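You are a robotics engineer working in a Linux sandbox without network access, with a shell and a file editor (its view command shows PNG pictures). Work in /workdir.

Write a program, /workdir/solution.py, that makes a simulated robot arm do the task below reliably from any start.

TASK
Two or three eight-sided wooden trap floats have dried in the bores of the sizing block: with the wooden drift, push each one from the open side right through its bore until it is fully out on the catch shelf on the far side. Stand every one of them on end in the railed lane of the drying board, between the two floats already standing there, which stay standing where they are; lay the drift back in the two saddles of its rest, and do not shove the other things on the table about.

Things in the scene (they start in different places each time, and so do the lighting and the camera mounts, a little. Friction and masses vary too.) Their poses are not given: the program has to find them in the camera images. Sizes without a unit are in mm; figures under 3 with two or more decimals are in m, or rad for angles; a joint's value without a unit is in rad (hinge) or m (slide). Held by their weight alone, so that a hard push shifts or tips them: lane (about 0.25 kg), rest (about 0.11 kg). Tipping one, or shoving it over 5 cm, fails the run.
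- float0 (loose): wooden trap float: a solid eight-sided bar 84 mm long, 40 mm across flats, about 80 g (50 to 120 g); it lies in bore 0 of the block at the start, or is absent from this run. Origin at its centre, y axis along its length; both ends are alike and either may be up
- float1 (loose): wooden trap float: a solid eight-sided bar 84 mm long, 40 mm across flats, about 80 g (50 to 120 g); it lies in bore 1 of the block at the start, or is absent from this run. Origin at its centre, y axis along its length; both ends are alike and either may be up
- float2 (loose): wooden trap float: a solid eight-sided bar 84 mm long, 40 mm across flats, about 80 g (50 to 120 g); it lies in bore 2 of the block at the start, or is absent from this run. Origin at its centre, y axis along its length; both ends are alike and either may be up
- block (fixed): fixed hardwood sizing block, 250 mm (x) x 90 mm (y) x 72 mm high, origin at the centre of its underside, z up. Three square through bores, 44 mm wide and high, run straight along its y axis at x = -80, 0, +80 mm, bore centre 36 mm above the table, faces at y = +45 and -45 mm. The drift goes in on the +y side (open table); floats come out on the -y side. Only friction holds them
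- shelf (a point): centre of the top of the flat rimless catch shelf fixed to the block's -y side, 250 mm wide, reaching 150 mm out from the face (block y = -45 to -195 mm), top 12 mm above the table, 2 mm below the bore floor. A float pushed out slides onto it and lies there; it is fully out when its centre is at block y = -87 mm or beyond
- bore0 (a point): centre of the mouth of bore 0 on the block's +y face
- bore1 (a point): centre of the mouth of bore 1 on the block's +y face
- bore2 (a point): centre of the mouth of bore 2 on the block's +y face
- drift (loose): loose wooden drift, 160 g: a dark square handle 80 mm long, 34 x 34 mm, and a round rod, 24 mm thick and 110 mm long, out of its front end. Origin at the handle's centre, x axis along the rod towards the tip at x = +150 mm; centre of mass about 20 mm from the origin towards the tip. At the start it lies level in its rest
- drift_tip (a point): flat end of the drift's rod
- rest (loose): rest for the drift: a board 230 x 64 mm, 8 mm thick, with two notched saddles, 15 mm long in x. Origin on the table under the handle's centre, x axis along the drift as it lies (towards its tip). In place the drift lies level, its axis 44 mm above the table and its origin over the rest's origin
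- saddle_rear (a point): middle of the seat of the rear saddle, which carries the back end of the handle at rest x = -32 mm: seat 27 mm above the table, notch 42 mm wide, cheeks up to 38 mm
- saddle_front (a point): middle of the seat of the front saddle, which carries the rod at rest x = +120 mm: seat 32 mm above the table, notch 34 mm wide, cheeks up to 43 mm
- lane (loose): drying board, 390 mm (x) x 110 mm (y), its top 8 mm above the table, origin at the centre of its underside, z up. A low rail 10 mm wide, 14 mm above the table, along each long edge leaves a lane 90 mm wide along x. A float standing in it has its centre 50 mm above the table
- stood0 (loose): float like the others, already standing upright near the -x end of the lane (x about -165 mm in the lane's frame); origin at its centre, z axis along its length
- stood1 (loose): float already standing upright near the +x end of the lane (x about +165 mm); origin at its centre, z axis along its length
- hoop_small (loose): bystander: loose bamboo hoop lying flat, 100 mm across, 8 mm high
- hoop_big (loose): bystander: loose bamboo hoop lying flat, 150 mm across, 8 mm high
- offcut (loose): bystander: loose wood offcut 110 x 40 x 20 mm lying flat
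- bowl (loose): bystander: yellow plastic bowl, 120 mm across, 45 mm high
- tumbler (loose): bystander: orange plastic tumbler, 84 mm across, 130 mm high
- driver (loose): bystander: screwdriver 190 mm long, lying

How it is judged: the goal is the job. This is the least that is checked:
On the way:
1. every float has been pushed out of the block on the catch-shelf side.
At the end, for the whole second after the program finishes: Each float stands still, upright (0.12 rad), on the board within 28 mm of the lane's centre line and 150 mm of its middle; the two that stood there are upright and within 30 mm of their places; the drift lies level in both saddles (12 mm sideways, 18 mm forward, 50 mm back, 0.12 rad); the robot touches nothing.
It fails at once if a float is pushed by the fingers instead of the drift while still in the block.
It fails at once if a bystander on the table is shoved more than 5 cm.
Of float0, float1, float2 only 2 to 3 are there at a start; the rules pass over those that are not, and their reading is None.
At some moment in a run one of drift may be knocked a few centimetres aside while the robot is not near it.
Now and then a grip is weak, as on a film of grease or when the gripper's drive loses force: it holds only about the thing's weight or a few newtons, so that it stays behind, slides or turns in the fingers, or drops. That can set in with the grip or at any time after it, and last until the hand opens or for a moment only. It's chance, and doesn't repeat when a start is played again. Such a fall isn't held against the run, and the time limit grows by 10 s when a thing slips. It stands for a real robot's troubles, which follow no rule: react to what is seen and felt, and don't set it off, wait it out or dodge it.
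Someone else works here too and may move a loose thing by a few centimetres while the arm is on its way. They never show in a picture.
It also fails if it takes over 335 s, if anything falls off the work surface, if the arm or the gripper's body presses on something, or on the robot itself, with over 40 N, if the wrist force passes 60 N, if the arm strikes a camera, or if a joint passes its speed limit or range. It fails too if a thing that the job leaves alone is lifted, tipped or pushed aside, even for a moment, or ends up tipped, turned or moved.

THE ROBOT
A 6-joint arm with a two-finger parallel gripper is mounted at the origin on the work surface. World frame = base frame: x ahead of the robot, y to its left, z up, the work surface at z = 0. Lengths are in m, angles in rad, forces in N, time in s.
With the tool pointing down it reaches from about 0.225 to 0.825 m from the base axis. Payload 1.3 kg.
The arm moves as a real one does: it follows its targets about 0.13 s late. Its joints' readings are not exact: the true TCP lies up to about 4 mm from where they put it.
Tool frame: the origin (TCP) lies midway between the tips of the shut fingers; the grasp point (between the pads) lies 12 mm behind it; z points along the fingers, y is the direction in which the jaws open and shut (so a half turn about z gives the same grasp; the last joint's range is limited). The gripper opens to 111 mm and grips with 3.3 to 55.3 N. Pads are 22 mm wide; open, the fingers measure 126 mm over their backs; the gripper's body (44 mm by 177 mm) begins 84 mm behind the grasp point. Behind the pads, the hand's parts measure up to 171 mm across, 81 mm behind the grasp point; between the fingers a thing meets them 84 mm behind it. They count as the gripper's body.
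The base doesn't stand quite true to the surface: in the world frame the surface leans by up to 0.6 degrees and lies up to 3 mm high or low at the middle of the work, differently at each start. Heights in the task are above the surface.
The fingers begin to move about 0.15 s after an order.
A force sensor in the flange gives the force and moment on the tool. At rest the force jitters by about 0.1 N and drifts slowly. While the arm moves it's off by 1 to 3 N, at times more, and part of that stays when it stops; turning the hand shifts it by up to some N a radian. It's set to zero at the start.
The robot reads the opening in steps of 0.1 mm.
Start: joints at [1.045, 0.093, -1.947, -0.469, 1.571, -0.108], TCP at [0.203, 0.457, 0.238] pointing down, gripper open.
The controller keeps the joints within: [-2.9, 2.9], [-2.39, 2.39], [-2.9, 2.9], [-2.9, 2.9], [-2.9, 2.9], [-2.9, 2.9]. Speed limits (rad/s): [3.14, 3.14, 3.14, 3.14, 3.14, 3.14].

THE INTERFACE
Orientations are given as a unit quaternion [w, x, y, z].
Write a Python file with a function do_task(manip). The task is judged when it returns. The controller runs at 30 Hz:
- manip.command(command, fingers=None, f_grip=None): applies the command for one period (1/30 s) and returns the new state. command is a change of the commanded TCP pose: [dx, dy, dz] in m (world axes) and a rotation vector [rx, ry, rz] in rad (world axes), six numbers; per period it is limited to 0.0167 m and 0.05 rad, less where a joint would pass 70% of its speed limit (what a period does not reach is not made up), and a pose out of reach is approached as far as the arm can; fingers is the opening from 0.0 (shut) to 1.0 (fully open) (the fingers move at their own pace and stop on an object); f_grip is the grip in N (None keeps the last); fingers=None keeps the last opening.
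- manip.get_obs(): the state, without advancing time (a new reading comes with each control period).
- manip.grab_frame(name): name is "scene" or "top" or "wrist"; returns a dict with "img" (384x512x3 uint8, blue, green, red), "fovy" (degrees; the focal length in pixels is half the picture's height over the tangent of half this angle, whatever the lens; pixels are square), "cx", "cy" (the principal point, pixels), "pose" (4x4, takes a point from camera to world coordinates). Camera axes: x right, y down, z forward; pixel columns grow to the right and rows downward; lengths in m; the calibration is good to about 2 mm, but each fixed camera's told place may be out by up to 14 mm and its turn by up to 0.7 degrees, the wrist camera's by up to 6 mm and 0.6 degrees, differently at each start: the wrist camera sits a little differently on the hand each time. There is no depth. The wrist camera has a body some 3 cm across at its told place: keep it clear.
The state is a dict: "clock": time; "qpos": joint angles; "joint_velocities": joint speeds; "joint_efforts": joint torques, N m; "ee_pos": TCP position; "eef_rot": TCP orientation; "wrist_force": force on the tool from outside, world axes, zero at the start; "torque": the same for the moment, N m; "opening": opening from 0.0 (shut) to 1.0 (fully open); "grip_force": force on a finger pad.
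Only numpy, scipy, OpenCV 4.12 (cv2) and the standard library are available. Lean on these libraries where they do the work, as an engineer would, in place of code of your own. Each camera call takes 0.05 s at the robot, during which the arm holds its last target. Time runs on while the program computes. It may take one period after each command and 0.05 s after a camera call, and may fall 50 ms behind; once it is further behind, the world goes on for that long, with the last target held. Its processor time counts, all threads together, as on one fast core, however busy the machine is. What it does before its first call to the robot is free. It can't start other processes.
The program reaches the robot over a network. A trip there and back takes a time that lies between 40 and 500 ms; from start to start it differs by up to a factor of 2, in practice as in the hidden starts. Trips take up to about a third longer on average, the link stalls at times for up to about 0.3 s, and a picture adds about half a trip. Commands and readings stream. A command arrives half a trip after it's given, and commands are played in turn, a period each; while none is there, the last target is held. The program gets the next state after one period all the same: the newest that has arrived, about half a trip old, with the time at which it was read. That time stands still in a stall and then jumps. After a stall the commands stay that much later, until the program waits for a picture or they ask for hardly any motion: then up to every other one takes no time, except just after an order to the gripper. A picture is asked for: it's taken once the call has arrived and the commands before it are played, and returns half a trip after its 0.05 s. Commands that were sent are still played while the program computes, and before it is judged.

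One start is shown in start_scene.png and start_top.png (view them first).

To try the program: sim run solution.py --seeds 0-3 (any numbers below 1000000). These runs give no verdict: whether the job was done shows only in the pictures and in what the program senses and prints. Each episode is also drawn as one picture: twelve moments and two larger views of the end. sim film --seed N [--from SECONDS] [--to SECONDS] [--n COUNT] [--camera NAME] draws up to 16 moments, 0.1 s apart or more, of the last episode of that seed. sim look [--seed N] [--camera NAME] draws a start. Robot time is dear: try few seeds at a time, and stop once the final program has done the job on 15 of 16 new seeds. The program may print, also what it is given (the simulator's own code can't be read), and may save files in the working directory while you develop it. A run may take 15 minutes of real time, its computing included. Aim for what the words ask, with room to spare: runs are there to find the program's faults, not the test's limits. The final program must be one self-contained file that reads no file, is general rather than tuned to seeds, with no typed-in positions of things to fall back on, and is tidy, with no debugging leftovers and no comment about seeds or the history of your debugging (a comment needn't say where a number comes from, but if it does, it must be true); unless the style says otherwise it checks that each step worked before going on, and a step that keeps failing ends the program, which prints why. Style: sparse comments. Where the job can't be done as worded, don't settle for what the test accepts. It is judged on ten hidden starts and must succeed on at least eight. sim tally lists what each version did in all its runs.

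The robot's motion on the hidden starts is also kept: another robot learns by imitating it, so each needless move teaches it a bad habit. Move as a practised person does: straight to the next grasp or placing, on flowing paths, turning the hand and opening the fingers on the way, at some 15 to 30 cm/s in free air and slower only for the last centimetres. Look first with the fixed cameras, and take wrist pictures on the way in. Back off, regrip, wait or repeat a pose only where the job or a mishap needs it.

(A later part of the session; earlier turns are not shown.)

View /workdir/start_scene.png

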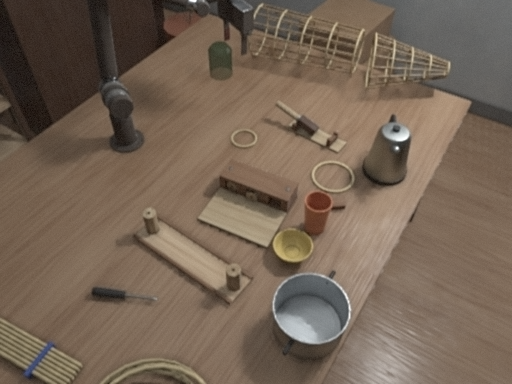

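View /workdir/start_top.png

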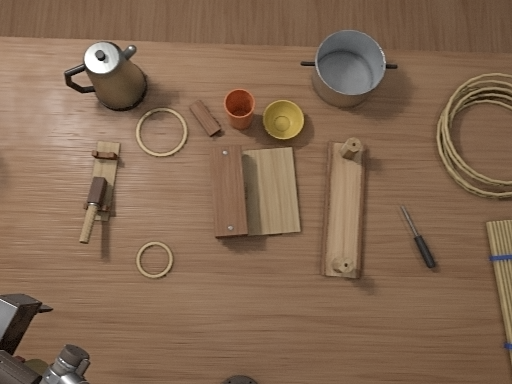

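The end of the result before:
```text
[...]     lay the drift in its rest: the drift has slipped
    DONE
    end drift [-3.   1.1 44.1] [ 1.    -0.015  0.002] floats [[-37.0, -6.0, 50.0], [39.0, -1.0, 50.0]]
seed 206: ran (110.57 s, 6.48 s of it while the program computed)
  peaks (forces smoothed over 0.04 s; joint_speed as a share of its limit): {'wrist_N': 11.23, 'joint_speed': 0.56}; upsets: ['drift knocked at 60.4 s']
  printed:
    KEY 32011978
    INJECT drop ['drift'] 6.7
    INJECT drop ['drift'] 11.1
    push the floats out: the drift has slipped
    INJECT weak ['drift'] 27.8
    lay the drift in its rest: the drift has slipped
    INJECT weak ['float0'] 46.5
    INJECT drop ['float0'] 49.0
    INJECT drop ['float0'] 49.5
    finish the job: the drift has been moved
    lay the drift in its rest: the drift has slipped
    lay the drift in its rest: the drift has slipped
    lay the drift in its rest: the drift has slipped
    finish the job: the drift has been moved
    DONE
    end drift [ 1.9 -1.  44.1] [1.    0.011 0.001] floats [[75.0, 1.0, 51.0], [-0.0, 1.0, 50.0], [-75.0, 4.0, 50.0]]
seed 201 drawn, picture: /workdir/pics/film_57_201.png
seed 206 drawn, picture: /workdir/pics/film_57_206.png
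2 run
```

```bash
cd /workdir && export OMP_NUM_THREADS=1 OPENBLAS_NUM_THREADS=1 && cat > z3.py <<'E'
from show import *
out=[]
for s in sys.argv[1].split(','):
    log,fr,ev=loadrun(s)
    for t,n,idx,q,ok,st,pre in ev:
        if n=='drift' and t>3:
            w=world(fr,st); h=pre[1][n]=='hand'
            d=lambda T:'(%4.0f %4.0f %4.0f)'%(*(inv(T)[[0,2],3]*1e3),np.degrees(np.arcsin(T[2,0])))
            T=w.relative(n,'rest'); e='(%4.0f %4.0f %4.0f |y%4.0f p%3.0f r%3.0f)'%(*T[:3,3]*1e3,np.degrees(heading(T[:3,0])),np.degrees(np.arcsin(T[2,0])),np.degrees(np.arcsin(T[2,1])))
            print(s,'%.1f'%t,idx,('HAND '+d(pre[0][n])+d(st[0][n])+' w%.1f'%(fr[idx[-1]][2]['opening']*111)) if h else e,q[:90])
            if t>float(sys.argv[2]) and fr[idx[-1]][0]=='wrist':
                im=draw(w,Picture(*fr[idx[-1]]),fr[idx[-1]][1]['img'],names=[n,'rest'],z=1.5,crop=(0,384,150,350)); cv2.putText(im,'%s/%d %.0fs'%(s,idx[-1],t),(4,16),0,.6,(255,255,255),1); out.append(im)
cv2.imwrite('m.png',grid(out,7))
E
python3 z3.py 201,206 52
```

View /workdir/m.png

```text
201 4.4 [4] (   2   -1   36 |y 180 p 18 r  0) 0.63/0.75 0.64/0.75 0.44/0.80 0.51/0.79 0.62/0.75 0.35/0.79
201 8.7 [5, 6] HAND (   6   -9    0)(  19    7   -6) w33.7 0.33/0.04 0.48/0.15 0.35/0.02 0.50/0.19 0.25/-0.01 0.41/0.10 0.25/-0.06
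201 13.2 [7] (  20 -135   17 |y -92 p -0 r  0) 0.66/0.78 0.66/0.78 0.46/0.74 0.56/0.71 0.65/0.78
201 16.9 [8, 9] HAND (  20   -9    0)(  18   -8   -0) w33.8 0.48/-0.03 0.46/0.01 0.45/-0.03 0.49/0.02 0.47/0.02 0.48/-0.04 0.37/-0.08
201 17.2 [8, 9] HAND (  18   -8   -0)(  18   -8   -0) w33.8 0.23/0.16 0.29/0.10 0.26/0.14 0.33/-0.04 0.28/0.09 0.29/0.12 0.37/0.13 0.42/0.11 0.49/0.01
201 19.2 [10] HAND (  18   -8   -0)(  18   -7   -0) w33.8 0.55/0.11 0.60/0.11 0.61/0.10
201 22.3 [11] HAND (  18   -7   -0)(  18   -7   -0) w33.8 0.54/0.08 0.57/0.08 0.56/0.08
201 25.2 [12, 13] HAND (  18   -7   -0)(  19   -8    2) w33.8 0.46/0.26 0.50/0.27 0.45/0.26 0.50/0.31 0.50/0.31 0.51/0.26 0.54/0.26
201 28.2 [14, 15] (  -4   -0   44 |y  -0 p -0 r  0) 0.59/0.80 0.59/0.81 0.36/0.59 0.44/0.59 0.60/0.80
201 46.3 [24, 25] (  49   11   32 |y  -3 p 11 r  0) 0.21/0.05 0.61/0.78 0.34/0.51 0.42/0.47 0.28/0.09 0.61/0.78
201 49.5 [26, 27] (  46    8   32 |y  -3 p 10 r  0) 0.65/0.79 0.65/0.79 0.63/0.79 0.30/0.61 0.64/0.79
201 53.9 [28, 29] (  40    8   31 |y  -3 p 10 r  0) 0.63/0.79 0.63/0.79 0.30/0.58 0.63/0.79 0.62/0.79
201 57.0 [30, 31] HAND (  19   -9   -0)(  15   -5   -8) w33.8 0.48/0.24 0.54/0.31 0.52/0.31 0.54/0.31 0.54/0.31 0.48/0.01 0.45/0.12
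201 62.3 [32, 33] (  15 -141   17 |y -90 p -0 r  0) 0.64/0.72 0.62/0.73 0.48/0.59 0.57/0.77 0.62/0.73
201 66.6 [34, 35] (  11 -142   17 |y -90 p -0 r -0) 0.64/0.73 0.64/0.73 0.54/0.75 0.44/0.57 0.64/0.73
201 71.0 [36, 37] HAND (  20   -9   -0)(  15   -4   -9) w33.8 0.47/0.26 0.50/0.31 0.47/0.30 0.53/0.31 0.53/0.31 0.50/0.26 0.46/0.15
201 76.2 [38, 39] (  14 -140   17 |y -91 p -0 r  0) 0.61/0.73 0.58/0.74 0.50/0.54 0.34/0.57 0.60/0.74
201 80.5 [40, 41] HAND (  20   -9    0)(  20   -8    0) w33.8 0.55/0.26 0.49/0.24 0.43/0.14 0.50/0.31 0.51/0.31 0.56/0.26 0.55/0.26
201 83.5 [42, 43] (  -5    0   44 |y   0 p -0 r  0) 0.61/0.81 0.61/0.81 0.42/0.46 0.46/0.61 0.60/0.81
201 84.0 [44, 45] (  -3    1   44 |y  -1 p  0 r  0) 0.50/0.42 0.44/0.16 0.39/0.36 0.52/0.16 0.53/0.42 0.49/0.42 0.31/0.36 0.40/0.16
206 4.9 [4] (  14   -2   35 |y 180 p 15 r  0) 0.62/0.74 0.52/0.72 0.63/0.72 0.42/0.74 0.65/0.75 0.57/0.76
206 9.5 [5, 6] HAND (  13   -9   -0)(  22    6   -4) w33.5 0.34/0.00 0.51/0.08 0.43/0.07 0.52/0.10 0.27/0.11 0.44/-0.07 0.41/-0.08
206 14.0 [7] (  81 -118   17 |y -84 p -0 r -0) 0.29/0.49 0.67/0.76 0.44/0.75 0.53/0.78 0.65/0.76 0.67/0.76
206 17.9 [8, 9] HAND (  20   -9    0)(  19   -9   -0) w33.8 0.50/-0.06 0.44/-0.04 0.45/-0.09 0.44/0.03 0.41/-0.02 0.42/-0.15 0.36/-0.08
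206 18.3 [8, 9] HAND (  19   -9   -0)(  19   -9   -0) w33.8 0.26/0.17 0.25/0.09 0.26/0.13 0.36/0.11 0.28/0.06 0.39/-0.06 0.36/0.07 0.37/0.10 0.42/0.05
206 20.3 [10] HAND (  19   -9   -0)(  19   -9   -0) w33.8 0.59/0.06 0.58/0.06 0.52/0.04
206 23.5 [11] HAND (  19   -9   -0)(  19   -8   -0) w33.8 0.62/0.07 0.61/0.07 0.52/0.04
206 26.8 [12] HAND (  19   -8   -0)(  19   -8   -0) w33.8 0.55/0.07 0.59/0.07 0.58/0.07
206 29.7 [13, 14] HAND (  19   -8   -0)(  17   -7   -8) w33.8 0.45/0.16 0.48/0.18 0.42/0.18 0.47/0.19 0.50/0.18 0.41/0.18 0.44/0.00
206 34.6 [15, 16] (  54 -144   17 |y -76 p -0 r  0) 0.50/0.37 0.54/0.36 0.40/0.43 0.51/0.38 0.53/0.36 0.54/0.36
206 38.7 [17, 18] HAND (  19   -9    0)(  19   -8    0) w33.8 0.49/0.16 0.48/0.17 0.49/0.15 0.42/0.23 0.49/0.17 0.40/-0.01 0.50/0.14
206 41.8 [19, 20] (  -4   -0   44 |y  -0 p -0 r -0) 0.53/0.51 0.45/0.54 0.52/0.51 0.33/0.72 0.52/0.51 0.52/0.51
206 69.3 [33, 34] (  42    6   32 |y  -1 p 10 r  0) 0.23/0.20 0.49/0.48 0.36/0.42 0.45/0.19 0.32/0.16 0.26/0.29 0.45/0.48 0.34/0.55
206 72.8 [35, 36] (  39    7   31 |y  -1 p 10 r  1) 0.50/0.65 0.50/0.64 0.37/0.25 0.32/0.10 0.51/0.65
206 76.0 [37, 38] HAND (  20   -9   -0)(  17   -5   -8) w33.8 0.44/0.08 0.45/0.15 0.43/0.02 0.47/0.16 0.43/0.17 0.42/0.08 0.39/0.10
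206 81.1 [39, 40] (  55 -147   17 |y -73 p  0 r -0) 0.58/0.40 0.57/0.38 0.40/0.42 0.46/0.45 0.58/0.38 0.58/0.38
206 85.3 [41, 42] HAND (  19   -9    0)(  14   -4   -8) w33.8 0.45/0.16 0.50/0.18 0.43/0.17 0.50/0.19 0.50/0.19 0.40/-0.05 0.39/-0.04
206 90.3 [43, 44] (  55 -144   17 |y -75 p  0 r -0) 0.57/0.38 0.57/0.38 0.38/0.28 0.57/0.38 0.58/0.38
206 94.4 [45, 46] HAND (  20   -9   -0)(  15   -4   -7) w33.8 0.46/0.16 0.51/0.19 0.47/0.18 0.49/0.21 0.49/0.20 0.43/-0.05 0.42/-0.05
206 99.5 [47, 48] (  55 -145   17 |y -75 p  0 r  0) 0.56/0.37 0.57/0.37 0.40/0.45 0.57/0.37 0.57/0.37 0.58/0.37
206 103.6 [49, 50] HAND (  20   -9   -0)(  18   -8   -0) w33.8 0.47/0.17 0.51/0.18 0.45/0.18 0.50/0.20 0.50/0.20 0.41/-0.04 0.41/-0.04
206 106.7 [51, 52] (  -0   -3   44 |y  -0 p -0 r -1) 0.50/0.50 0.52/0.50 0.46/0.52 0.48/0.61 0.51/0.50 0.50/0.50
206 107.5 [53, 54] (  16  -23   33 |y  -3 p 13 r -0) 0.39/0.23 0.39/0.12 0.35/0.14 0.43/0.21 0.37/-0.18 0.33/-0.11 0.44/0.24 0.39/0.20 0.44/0.4
206 108.6 [55, 56] (  -2   -3   44 |y  -0 p  0 r -0) 0.32/0.33 0.48/0.52 0.30/0.36 0.41/0.18 0.50/0.51 0.26/0.23 0.49/0.51
206 109.2 [57, 58] (   2   -1   44 |y   1 p  0 r -0) 0.39/0.31 0.44/0.11 0.44/0.26 0.39/0.15 0.46/0.31 0.44/0.28 0.46/0.29 0.41/-0.19 0.39/0.16
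```

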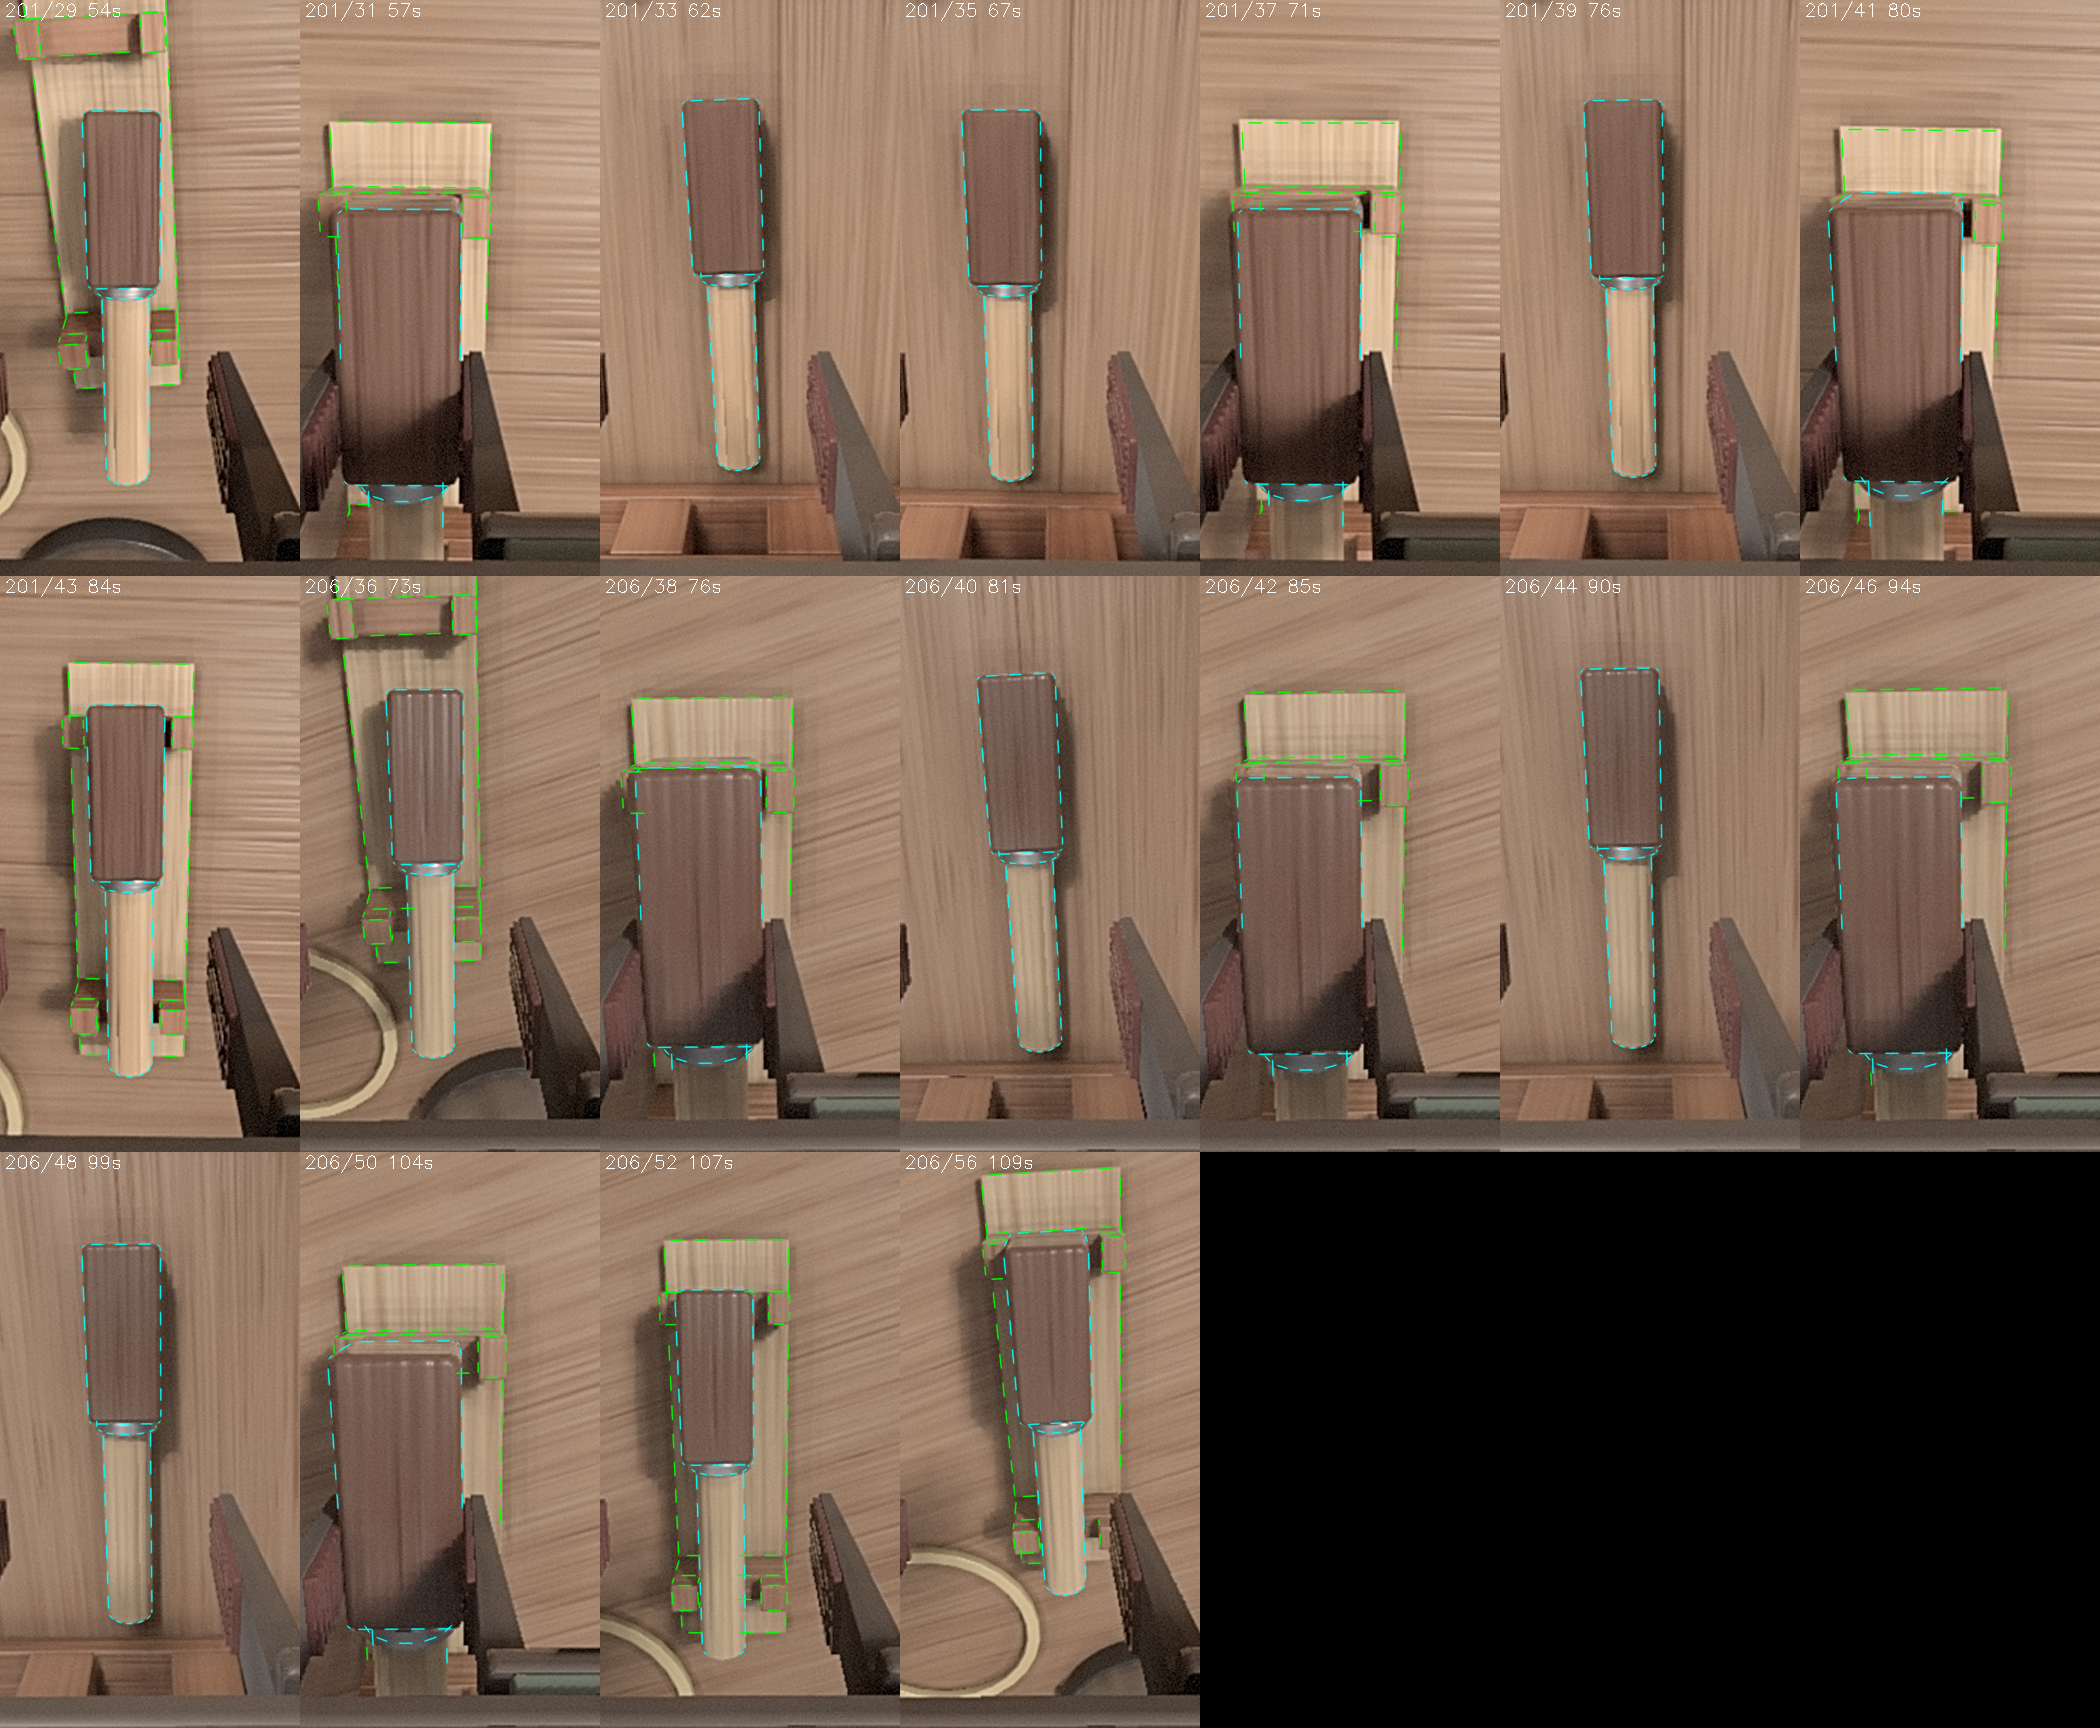

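```bash
cd /workdir && export OMP_NUM_THREADS=1 OPENBLAS_NUM_THREADS=1 && python3 trace.py 201 50.8 52.8 4 | cut -c1-32,60-; python3 trace.py 201 63.8 65.5 4| cut -c1-32,60-; cat > e8.py <<'E'
from ed import sub
s=open('src/e_task.py').read()
a=s.index('    def held(self'); b=s.index('    # -------- planning')
s=s[:a]+'''    def held(self, name, pictures, small_pivots=True):
        """Measure how a thing sits in the fingers, trusting its last pose unless the grip was felt to weaken."""
        world = self.world
        T, shape, pads = world.local[name], world.shape[name], at(z=-.012)

        def guesses(angles):
            return [pads @ at(pitch=angle * DEG) @ inv(pads) @ T @ at(x) for angle in angles for x in (-.01, .01)]

        world.loosen(name, in_fingers(1, .4))
        near, doubt = (guesses((0, -12, 12)), in_fingers(6, 4)) if small_pivots else (guesses([0]), in_fingers(6, .3))
        keep, self.arm.grip_failed = .001 if self.arm.grip_failed else .07, False
        merit = world.choose(name, shape, near, doubt, pictures, .36, "hand", keep)
        if merit < .48:
            far = guesses(range(-75, 76, 15))
            return world.choose(name, shape, far, in_fingers(8, 7), pictures, max(merit + .12, .42), "hand") or merit
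        return merit

'''+s[b:]
s=s.replace('can_pivot=False','small_pivots=False').replace('pictures, can_pivot=True','pictures, small_pivots').replace('pictures, can_pivot','pictures, small_pivots')
open('src/e_task.py','w').write(s)
sub('e','self.drift_sits_well(self.look("scene", "wrist"))','self.drift_sits_well(self.look("scene", "wrist"), small_pivots=True)')
sub('e','''        if not self.drift_sits_well(pictures):''','''        if not self.drift_sits_well(pictures, small_pivots=False):''')
sub('e','def lower(self, hand, holding):','def lower(self, hand, holding, short=.005):')
sub('e','hand[2, 3] < .005)','hand[2, 3] < short)')
sub('e','self.seat()), HANDLE_WIDTH - .004):','self.seat()), HANDLE_WIDTH - .004, short=.014):')
s=open('src/e_task.py').read()
a=s.index('    def work(self'); b=s.index('            if not self.track(name, pictures, .4):')
s=s[:a]+'''    def work(self):
        last = None
        if self.bores:
            self.repeat("push the floats out", self.push_all)
        if not self.drift_in_place():
            self.repeat("lay the drift in its rest", self.lay_drift)
            last = "drift"
        for name in self.floats:
            if not self.stands_in_lane(name):
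                self.repeat(f"stand {name} in the lane", self.stand, name)
                last = name
        return self.review([name for name in self.floats + ["drift"] if name != last])

    def review(self, names):
        """Check with the fixed cameras that nothing has been upset since it was put in place."""
        if self.bores:
            return "a float is not fully out of the block"
        pictures = self.look(*FIXED)
        for name in names:
'''+s[b:]
open('src/e_task.py','w').write(s)
E
python3 e8.py
cat > t11.py <<'E'
from show import *
for s in sys.argv[1].split(','):
    log,fr,ev=loadrun(s); seen=set()
    for t,n,idx,q,ok,st,pre in ev:
        if n=='drift' and pre[1].get(n)=='hand' and idx[-1] not in seen:
            seen.add(idx[-1]); j=Job.__new__(Job); w=j.world=world(fr,pre); j.arm=type('A',(),{'grip_failed':False})()
            d=lambda T:'(%4.0f %4.0f %4.0f)'%(*(inv(T)[[0,2],3]*1e3),np.degrees(np.arcsin(T[2,0])))
            ready=len(idx)>1 and abs(w.relative('drift','block')[1,0])>.9
            m=j.held(n,[Picture(*fr[i]) for i in idx],ready); print(s,idx,'ready' if ready else '',d(pre[0][n]),d(w.local[n]),'%.2f'%m)
E
python3 t11.py 201,204,205,206,207
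```

```text
50.85 p [583.6 404.   24.8] e [-  0.2] F [-0.6 -2.4  0.1] M [0.05 0.11 0.02] tau [-1.7 -3.3  0. ] w 64.0 g 0
50.98 p [585.6 403.9  25.1] e [-  0.1] F [-0.9 -1.5  0.6] M [0.02 0.09 0.  ] tau [-1.7 -3.2  0. ] w 63.8 g 0
51.12 p [586.8 403.8  25.7] e [-0.] F [-0.2 -1.7  0.1] M [0.03 0.1  0.02] tau [-1.6 -3.2  0. ] w 48.0 g 0
51.25 p [587.2 403.4  25.8] e [- -0.1] F [-0.9 -2.6  0.4] M [-0.05  0.18 -0.01] tau [-1.5 -3.3  0.1] w 33.8 g 45
51.38 p [587.2 403.4  25.8] e [- -0.1] F [-1.1 -2.1  0.5] M [-0.02  0.18 -0.  ] tau [-1.8 -3.2  0.1] w 33.8 g 45
51.52 p [587.3 403.4  25.9] e [- -0.1] F [-1.1 -2.8  0.1] M [-0.05  0.23 -0.01] tau [-1.7 -2.9  0.1] w 33.9 g 13
51.65 p [587.3 403.5  25.9] e [ 0.1 -0.1] F [-0.7 -1.8  0.1] M [ 0.04  0.09 -0.  ] tau [-1.7 -1.2  0.1] w 33.9 g 13
51.78 p [585.  402.3  29.1] e [ 0.3 -0.2] F [-1.  -1.6 -2.2] M [0.05 0.15 0.  ] tau [-1.6 -1.7  0.1] w 33.9 g 13
51.92 p [584.8 402.8  49.4] e [ 3.1 -1.1] F [ 0.6 -1.6 -1.3] M [0.06 0.06 0.01] tau [-1.6 -1.4  0.1] w 33.7 g 13
52.05 p [575.2 403.4  68.7] e [2 -1.1] F [ 0.1 -1.9  0.6] M [0.06 0.02 0.01] tau [-1.8 -0.9  0.1] w 4.0 g 0
52.18 p [562.2 402.5  76.4] e [7.2] F [-0.6 -2.2  1.3] M [0.06 0.08 0.02] tau [-2.  -1.1  0.1] w 0.4 g 0
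52.28 p [558.1 400.4  74.2] e [3.1] F [-1.2 -2.8  0.8] M [0.02 0.04 0.  ] tau [-2.  -1.2  0.1] w 3.0 g 0
52.45 p [555.8 399.5  72.8] e [0. ] F [-0.7 -1.9  0.2] M [0.03 0.03 0.  ] tau [-2.1 -1.1  0.1] w 26.7 g 0
52.58 p [555.2 399.2  72.7] e [0 F [-0.9 -1.9  0.6] M [0.03 0.03 0.01] tau [-2.2 -1.3  0.1] w 47.8 g 0
52.72 p [555.1 398.7  72.7] e [0 F [-0.9 -2.5  0.6] M [ 0.04  0.03 -0.01] tau [-1.6 -1.1  0.2] w 62.5 g 0
63.80 p [540.8 236.    6.8] e [0. ] F [-0.4  0.2  0.5] M [-0.02  0.   -0.01] tau [ 1.4 -3.1  0. ] w 64.0 g 0
63.93 p [540.6 235.9   6.4] e [0. ] F [-0.1  0.8  0.3] M [-0.03  0.01 -0.01] tau [ 1.2 -3.2  0.2] w 50.5 g 0
64.07 p [540.4 235.9   6.2] e [-0.] F [0.5 1.  1.1] M [-0.05  0.07 -0.01] tau [ 1.1 -3.1  0.1] w 33.8 g 45
64.20 p [540.4 235.9   6.2] e [-0.] F [0.3 1.  1.4] M [-0.06  0.11 -0.01] tau [ 1.  -3.1  0.1] w 33.8 g 45
64.33 p [540.3 235.9   6.2] e [-0.] F [0.2 1.  1.3] M [-0.08  0.15 -0.02] tau [ 0.9 -2.8  0.2] w 33.9 g 12
64.47 p [540.3 235.9   6.2] e [ .  0.] F [0.8 1.1 1.3] M [ 0.02 -0.07 -0.02] tau [ 0.8 -1.   0.2] w 33.9 g 10
64.60 p [537.1 234.6   9.6] e [ 0.7  0. ] F [-0.1  0.6 -2. ] M [-0.01  0.01 -0.01] tau [ 0.7 -1.5  0.1] w 33.9 g 10
64.73 p [536.1 233.9  26.8] e [ 0.6 -0.4] F [-0.7  0.3 -0.3] M [-0.03 -0.03 -0.  ] tau [ 0.8 -1.4  0.2] w 33.8 g 10
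64.87 p [537.1 234.4  47.2] e [ 0.4 -2.6] F [-0.7 -0.6  1. ] M [-0.02 -0.   -0.01] tau [ 1.8 -1.   0.1] w 6.2 g 0
65.00 p [538.8 237.1  60.3] e [- -0.7] F [-1.3 -0.5  1.5] M [-0.01 -0.04  0.01] tau [ 1.6 -1.   0.1] w 0.4 g 0
65.13 p [537.6 241.1  62.3] e [- -0.1] F [-1.1  1.2  0.6] M [ 0.08  0.04 -0.01] tau [ 1.2 -1.2  0.1] w 9.2 g 0
65.27 p [538.9 240.6  63.6] e [- -0. ] F [-0.2  0.3  0.4] M [-0.03 -0.   -0.01] tau [ 1.5 -1.2 -0.1] w 29.3 g 0
65.40 p [539.5 241.   64.4] e [- -0. ] F [-0.4  1.2 -0.1] M [-0.05 -0.01 -0.01] tau [ 1.5 -1.1 -0.2] w 50.5 g 0
201 [5, 6] ready (   6   -9    0) (  19    7   -6) 0.58
201 [8, 9] ready (  20   -9    0) (  18   -7    0) 0.48
201 [10]  (  18   -8   -0) (  18   -7   -0) 0.65
201 [11]  (  18   -7   -0) (  18   -7   -0) 0.56
201 [12, 13]  (  18   -7   -0) (  18   -8   -0) 0.56
201 [30, 31]  (  19   -9   -0) (  19   -9   -0) 0.61
201 [36, 37]  (  20   -9   -0) (  18   -8    0) 0.61
201 [40, 41]  (  20   -9    0) (  20   -8    0) 0.66
204 [7, 8] ready (  26   -9    0) (  23   -7   -1) 0.58
204 [9]  (  23   -8   -5) (  23   -7   -4) 0.63
204 [10]  (  23   -7   -4) (  24   -6   -4) 0.68
204 [16, 17]  (  19   -9    0) (  19   -7    0) 0.67
205 [7, 8] ready (  19   -9    0) (  19   -8   -0) 0.67
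205 [9]  (  19   -8   -0) (  17   -6   -0) 0.64
205 [10]  (  14   -8   -0) (  19   -7   -0) 0.67
205 [11]  (  13   -8   -0) (  13   -7    0) 0.61
205 [17, 18]  (  20   -9   -0) (  20   -7   -0) 0.70
205 [41, 42]  (  19   -9    0) (  17   -7   -1) 0.64
206 [5, 6] ready (  13   -9   -0) (  22    6   -4) 0.56
206 [8, 9] ready (  20   -9    0) (  19   -9   -0) 0.49
206 [10]  (  19   -9   -0) (  19   -9   -0) 0.61
206 [11]  (  19   -9   -0) (  19   -8   -0) 0.65
206 [12]  (  19   -8   -0) (  19   -8   -0) 0.57
206 [13, 14]  (  19   -8   -0) (  19   -8   -0) 0.51
206 [17, 18]  (  19   -9    0) (  19   -8    0) 0.55
206 [37, 38]  (  20   -9   -0) (  17   -7    0) 0.47
206 [41, 42]  (  19   -9    0) (  20   -9   -0) 0.53
206 [45, 46]  (  20   -9   -0) (  18   -7    0) 0.53
206 [49, 50]  (  20   -9   -0) (  15   -5   -9) 0.61
207 [5, 6] ready (   7   -9    0) (  10   -6    4) 0.74
207 [8, 9] ready (   7   -9   -0) (   6  -10   -0) 0.68
207 [10]  (   6  -10   -0) (   5   -9    0) 0.74
207 [11]  (   5   -9    0) (   6  -10    0) 0.70
207 [12]  (   6   -9    0) (   6  -10    0) 0.69
207 [13, 14]  (   6  -10    0) (   6  -10    1) 0.72
```

```bash
cd /workdir && export OMP_NUM_THREADS=1 OPENBLAS_NUM_THREADS=1 && cat > e9.py <<'E'
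from ed import sub
s=open('src/e_task.py').read()
a=s.index('        merit = world.choose(name, shape, near'); b=s.index('    # -------- planning')
s=s[:a]+'''        return (world.choose(name, shape, near, doubt, pictures, .4, "hand", keep)
                or world.choose(name, shape, guesses(range(-75, 76, 15)), in_fingers(8, 7), pictures, .45, "hand"))

'''+s[b:]
open('src/e_task.py','w').write(s)
sub('e','> PUSHED + .007','> PUSHED + .01')
E
python3 e9.py; cat > t12.py <<'E'
from show import *
import time
log,fr,ev=loadrun(205); st=[e for e in ev if e[1]=='float2'][0][6]
rng=np.random.default_rng(1)
def job():
    j=Job.__new__(Job); w=j.world=world(fr,st); j.floats=['float0','float1','float2']; j.bores={}
    j.arm=type('A',(),{'goal':at(.5,-.2,.2,yaw=np.pi/2)@DOWN})(); return j,w
j,w=job(); print({n:(w.relative(n,'lane')[:3,3]*1e3).round() for n in w.shape if w.shape[n] is FLOAT})
for k in range(45):
    j,w=job(); n='float2'
    if k<15: T=w.local['lane']@at(rng.uniform(-.11,-.05),rng.uniform(-.03,.03),.03,yaw=rng.uniform(0,np.pi))
    elif k<38: T=w.local['block']@at(rng.uniform(-.17,.15),rng.uniform(-.28,-.09),.03,yaw=rng.uniform(0,np.pi))
    else: T=w.local['block']@at(rng.uniform(-.1,.1),rng.uniform(-.18,-.08),.054)@UPRIGHT
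    if k<38: T=w.settled(FLOAT,T)
    w.put(n,'table',T,SETTLED,FLOAT)
    pts=apply(w.pose(n),FLOAT.edges[:,0])
    if min(FLOAT.distance(apply(inv(w.pose(o)),pts)) for o in j.other_floats(n))<0: continue
    t=time.time(); B=w.relative(n,'block'); line='%d %s yaw %.0f '%(k,(B[:3,3]*1e3).round(),np.degrees(heading(B[:3,0])))
    try:
        g,o=j.float_grasp(n); line+='open %.0f room %.0f tilt %.0f'%(o*1e3,j.clearance(g,o,n)*1e3,np.degrees(np.arccos(-g[2,2])))
        hov=shifted(g@at(z=-.06),.035*Z); line+=' hover %.0f'%(j.clearance(hov,o,n)*1e3)
        w.put(n,'hand',inv(g)@w.pose(n),SETTLED); j.arm.goal=g; line+=' slant %.0f'%np.degrees(np.arcsin(abs(w.local[n][2,0])))
        if abs(w.local[n][2,0])>.4:
            h=j.standing_pose(n); line+=' | stand room %.0f turn %.0f x %.0f'%(j.clearance(h,.06,n)*1e3,np.degrees(gap(g,h)[1]),(inv(w.pose('lane'))@h@w.local[n])[0,3]*1e3)
    except Failure as f: line+=' FAIL '+str(f)
    print(line,'%.2fs'%(time.time()-t))
E
python3 t12.py
```

```text
{'stood0': array([-164.,  -18.,   50.]), 'stood1': array([171.,   4.,  51.]), 'float1': array([   1., -199.,   32.]), 'float2': array([ -79., -199.,   32.]), 'float0': array([77.,  3., 50.])}
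0 [  88. -326.   32.] yaw -152 open 64 room 7 tilt 25 hover 71 slant 30 | stand room 29 turn 134 x -76 0.11s
1 [  60. -289.   31.] yaw -102 open 64 room 10 tilt 50 hover 61 slant 45 | stand room 29 turn 95 x -76 0.06s
2 [  68. -294.   31.] yaw -79 open 64 room 10 tilt 49 hover 50 slant 45 | stand room 29 turn 95 x -76 0.05s
3 [ 116. -314.   32.] yaw -81 open 64 room 4 tilt 40 hover 34 slant 45 | stand room 29 turn 85 x -76 0.05s
4 [  98. -316.   31.] yaw -124 open 64 room 5 tilt 40 hover 72 slant 45 | stand room 29 turn 91 x -76 0.05s
5 [  90. -277.   32.] yaw -106 open 64 room 11 tilt 50 hover 46 slant 45 | stand room 29 turn 97 x -76 0.06s
6 [ 105. -284.   31.] yaw -43 open 64 room 5 tilt 41 hover 51 slant 45 | stand room 29 turn 95 x -76 0.08s
7 [ 101. -298.   28.] yaw -2 open 64 room 5 tilt 30 hover 65 slant 30 | stand room 29 turn 118 x -76 0.09s
8 [  60. -314.   31.] yaw -81 open 64 room 11 tilt 40 hover 66 slant 45 | stand room 29 turn 86 x -76 0.05s
9 [ 100. -278.   28.] yaw -4 open 64 room 2 tilt 30 hover 65 slant 30 | stand room 29 turn 117 x -76 0.08s
10 [  86. -276.   32.] yaw -66 open 64 room 6 tilt 39 hover 52 slant 45 | stand room 29 turn 87 x -76 0.09s
11 [  71. -306.   28.] yaw -13 open 50 room 5 tilt 30 hover 56 slant 30 | stand room 29 turn 112 x -76 0.10s
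12 [ 115. -300.   28.] yaw -96 open 50 room 4 tilt 45 hover 38 slant 45 | stand room 29 turn 90 x -76 0.04s
13 [ 114. -307.   28.] yaw -25 open 64 room 4 tilt 30 hover 35 slant 30 | stand room 29 turn 106 x -76 0.10s
14 [  82. -285.   28.] yaw -27 open 64 room 1 tilt 45 hover 43 slant 45 | stand room 29 turn 105 x -76 0.08s
15 [  -7. -183.   32.] yaw 136 open 64 room 2 tilt 30 hover 56 slant 30 | stand room 16 turn 98 x -76 0.12s
16 [-123. -124.   32.] yaw 123 open 64 room 7 tilt 45 hover 60 slant 45 | stand room 29 turn 94 x -76 0.05s
17 [  82. -244.   34.] yaw 144 open 64 room 7 tilt 45 hover 52 slant 45 | stand room 29 turn 101 x -76 0.06s
19 [ 106. -113.   32.] yaw 85 open 64 room 7 tilt 45 hover 54 slant 45 | stand room 29 turn 90 x -76 0.05s
22 [-101. -159.   32.] yaw 145 open 64 room 8 tilt 30 hover 57 slant 30 | stand room 29 turn 102 x -76 0.10s
23 [ 138. -251.   34.] yaw 87 open 64 room -7 tilt 37 hover 28 slant 45 | stand room 29 turn 82 x -76 0.18s
24 [ 116. -200.   31.] yaw 106 open 64 room 7 tilt 30 hover 82 slant 45 | stand room 29 turn 76 x -76 0.07s
25 [-162. -152.   26.] yaw 165 open 64 room 14 tilt 36 hover 73 slant 45 | stand room 29 turn 105 x -76 0.11s
26 [  95. -112.   32.] yaw 119 open 64 room 7 tilt 45 hover 60 slant 45 | stand room 29 turn 93 x -76 0.05s
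27 [ -91. -134.   32.] yaw 38 open 64 room 7 tilt 45 hover 62 slant 45 | stand room 29 turn 102 x -76 0.05s
28 [  96. -268.   32.] yaw 149 open 64 room 6 tilt 39 hover 66 slant 45 | stand room 29 turn 98 x -76 0.06s
29 [-117. -209.   29.] yaw 57 open 64 room 5 tilt 32 hover 71 slant 45 | stand room 29 turn 83 x -76 0.08s
30 [  51. -246.   34.] yaw 71 open 64 room -0 tilt 45 hover 39 slant 45 | stand room 29 turn 92 x -76 0.04s
31 [-168. -230.   29.] yaw 76 open 64 room 5 tilt 17 hover 31 slant 30 | stand room 16 turn 78 x -76 0.06s
32 [-136. -160.   29.] yaw 68 open 64 room 5 tilt 32 hover 53 slant 45 | stand room 29 turn 80 x -76 0.05s
33 [  62. -156.   32.] yaw 78 open 64 room 5 tilt 45 hover 47 slant 45 | stand room 29 turn 91 x -76 0.03s
34 [ 108. -160.   32.] yaw 146 open 64 room 8 tilt 30 hover 58 slant 30 | stand room 29 turn 102 x -76 0.06s
35 [ -61. -177.   32.] yaw 35 open 64 room 4 tilt 30 hover 49 slant 30 | stand room 16 turn 103 x -76 0.06s
36 [ 149. -234.   33.] yaw 46 open 50 room -5 tilt 45 hover 11 slant 45 | stand room 29 turn 98 x -76 0.11s
37 [-147. -231.   29.] yaw 137 open 64 room 3 tilt 32 hover 10 slant 45 | stand room 29 turn 88 x -76 0.08s
38 [  40. -167.   54.] yaw 0 open 64 room 10 tilt 45 hover 68 slant 45 | stand room 11 turn 88 x -36 0.12s
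40 [  33. -134.   54.] yaw 0 open 64 room 7 tilt 45 hover 50 slant 45 | stand room 29 turn 88 x -76 0.05s
42 [  45. -143.   54.] yaw 0 open 64 room 16 tilt 45 hover 59 slant 45 | stand room 29 turn 88 x -76 0.05s
44 [ -78. -160.   54.] yaw 0 open 64 room 19 tilt 45 hover 55 slant 45 | stand room 11 turn 88 x -36 0.19s
```

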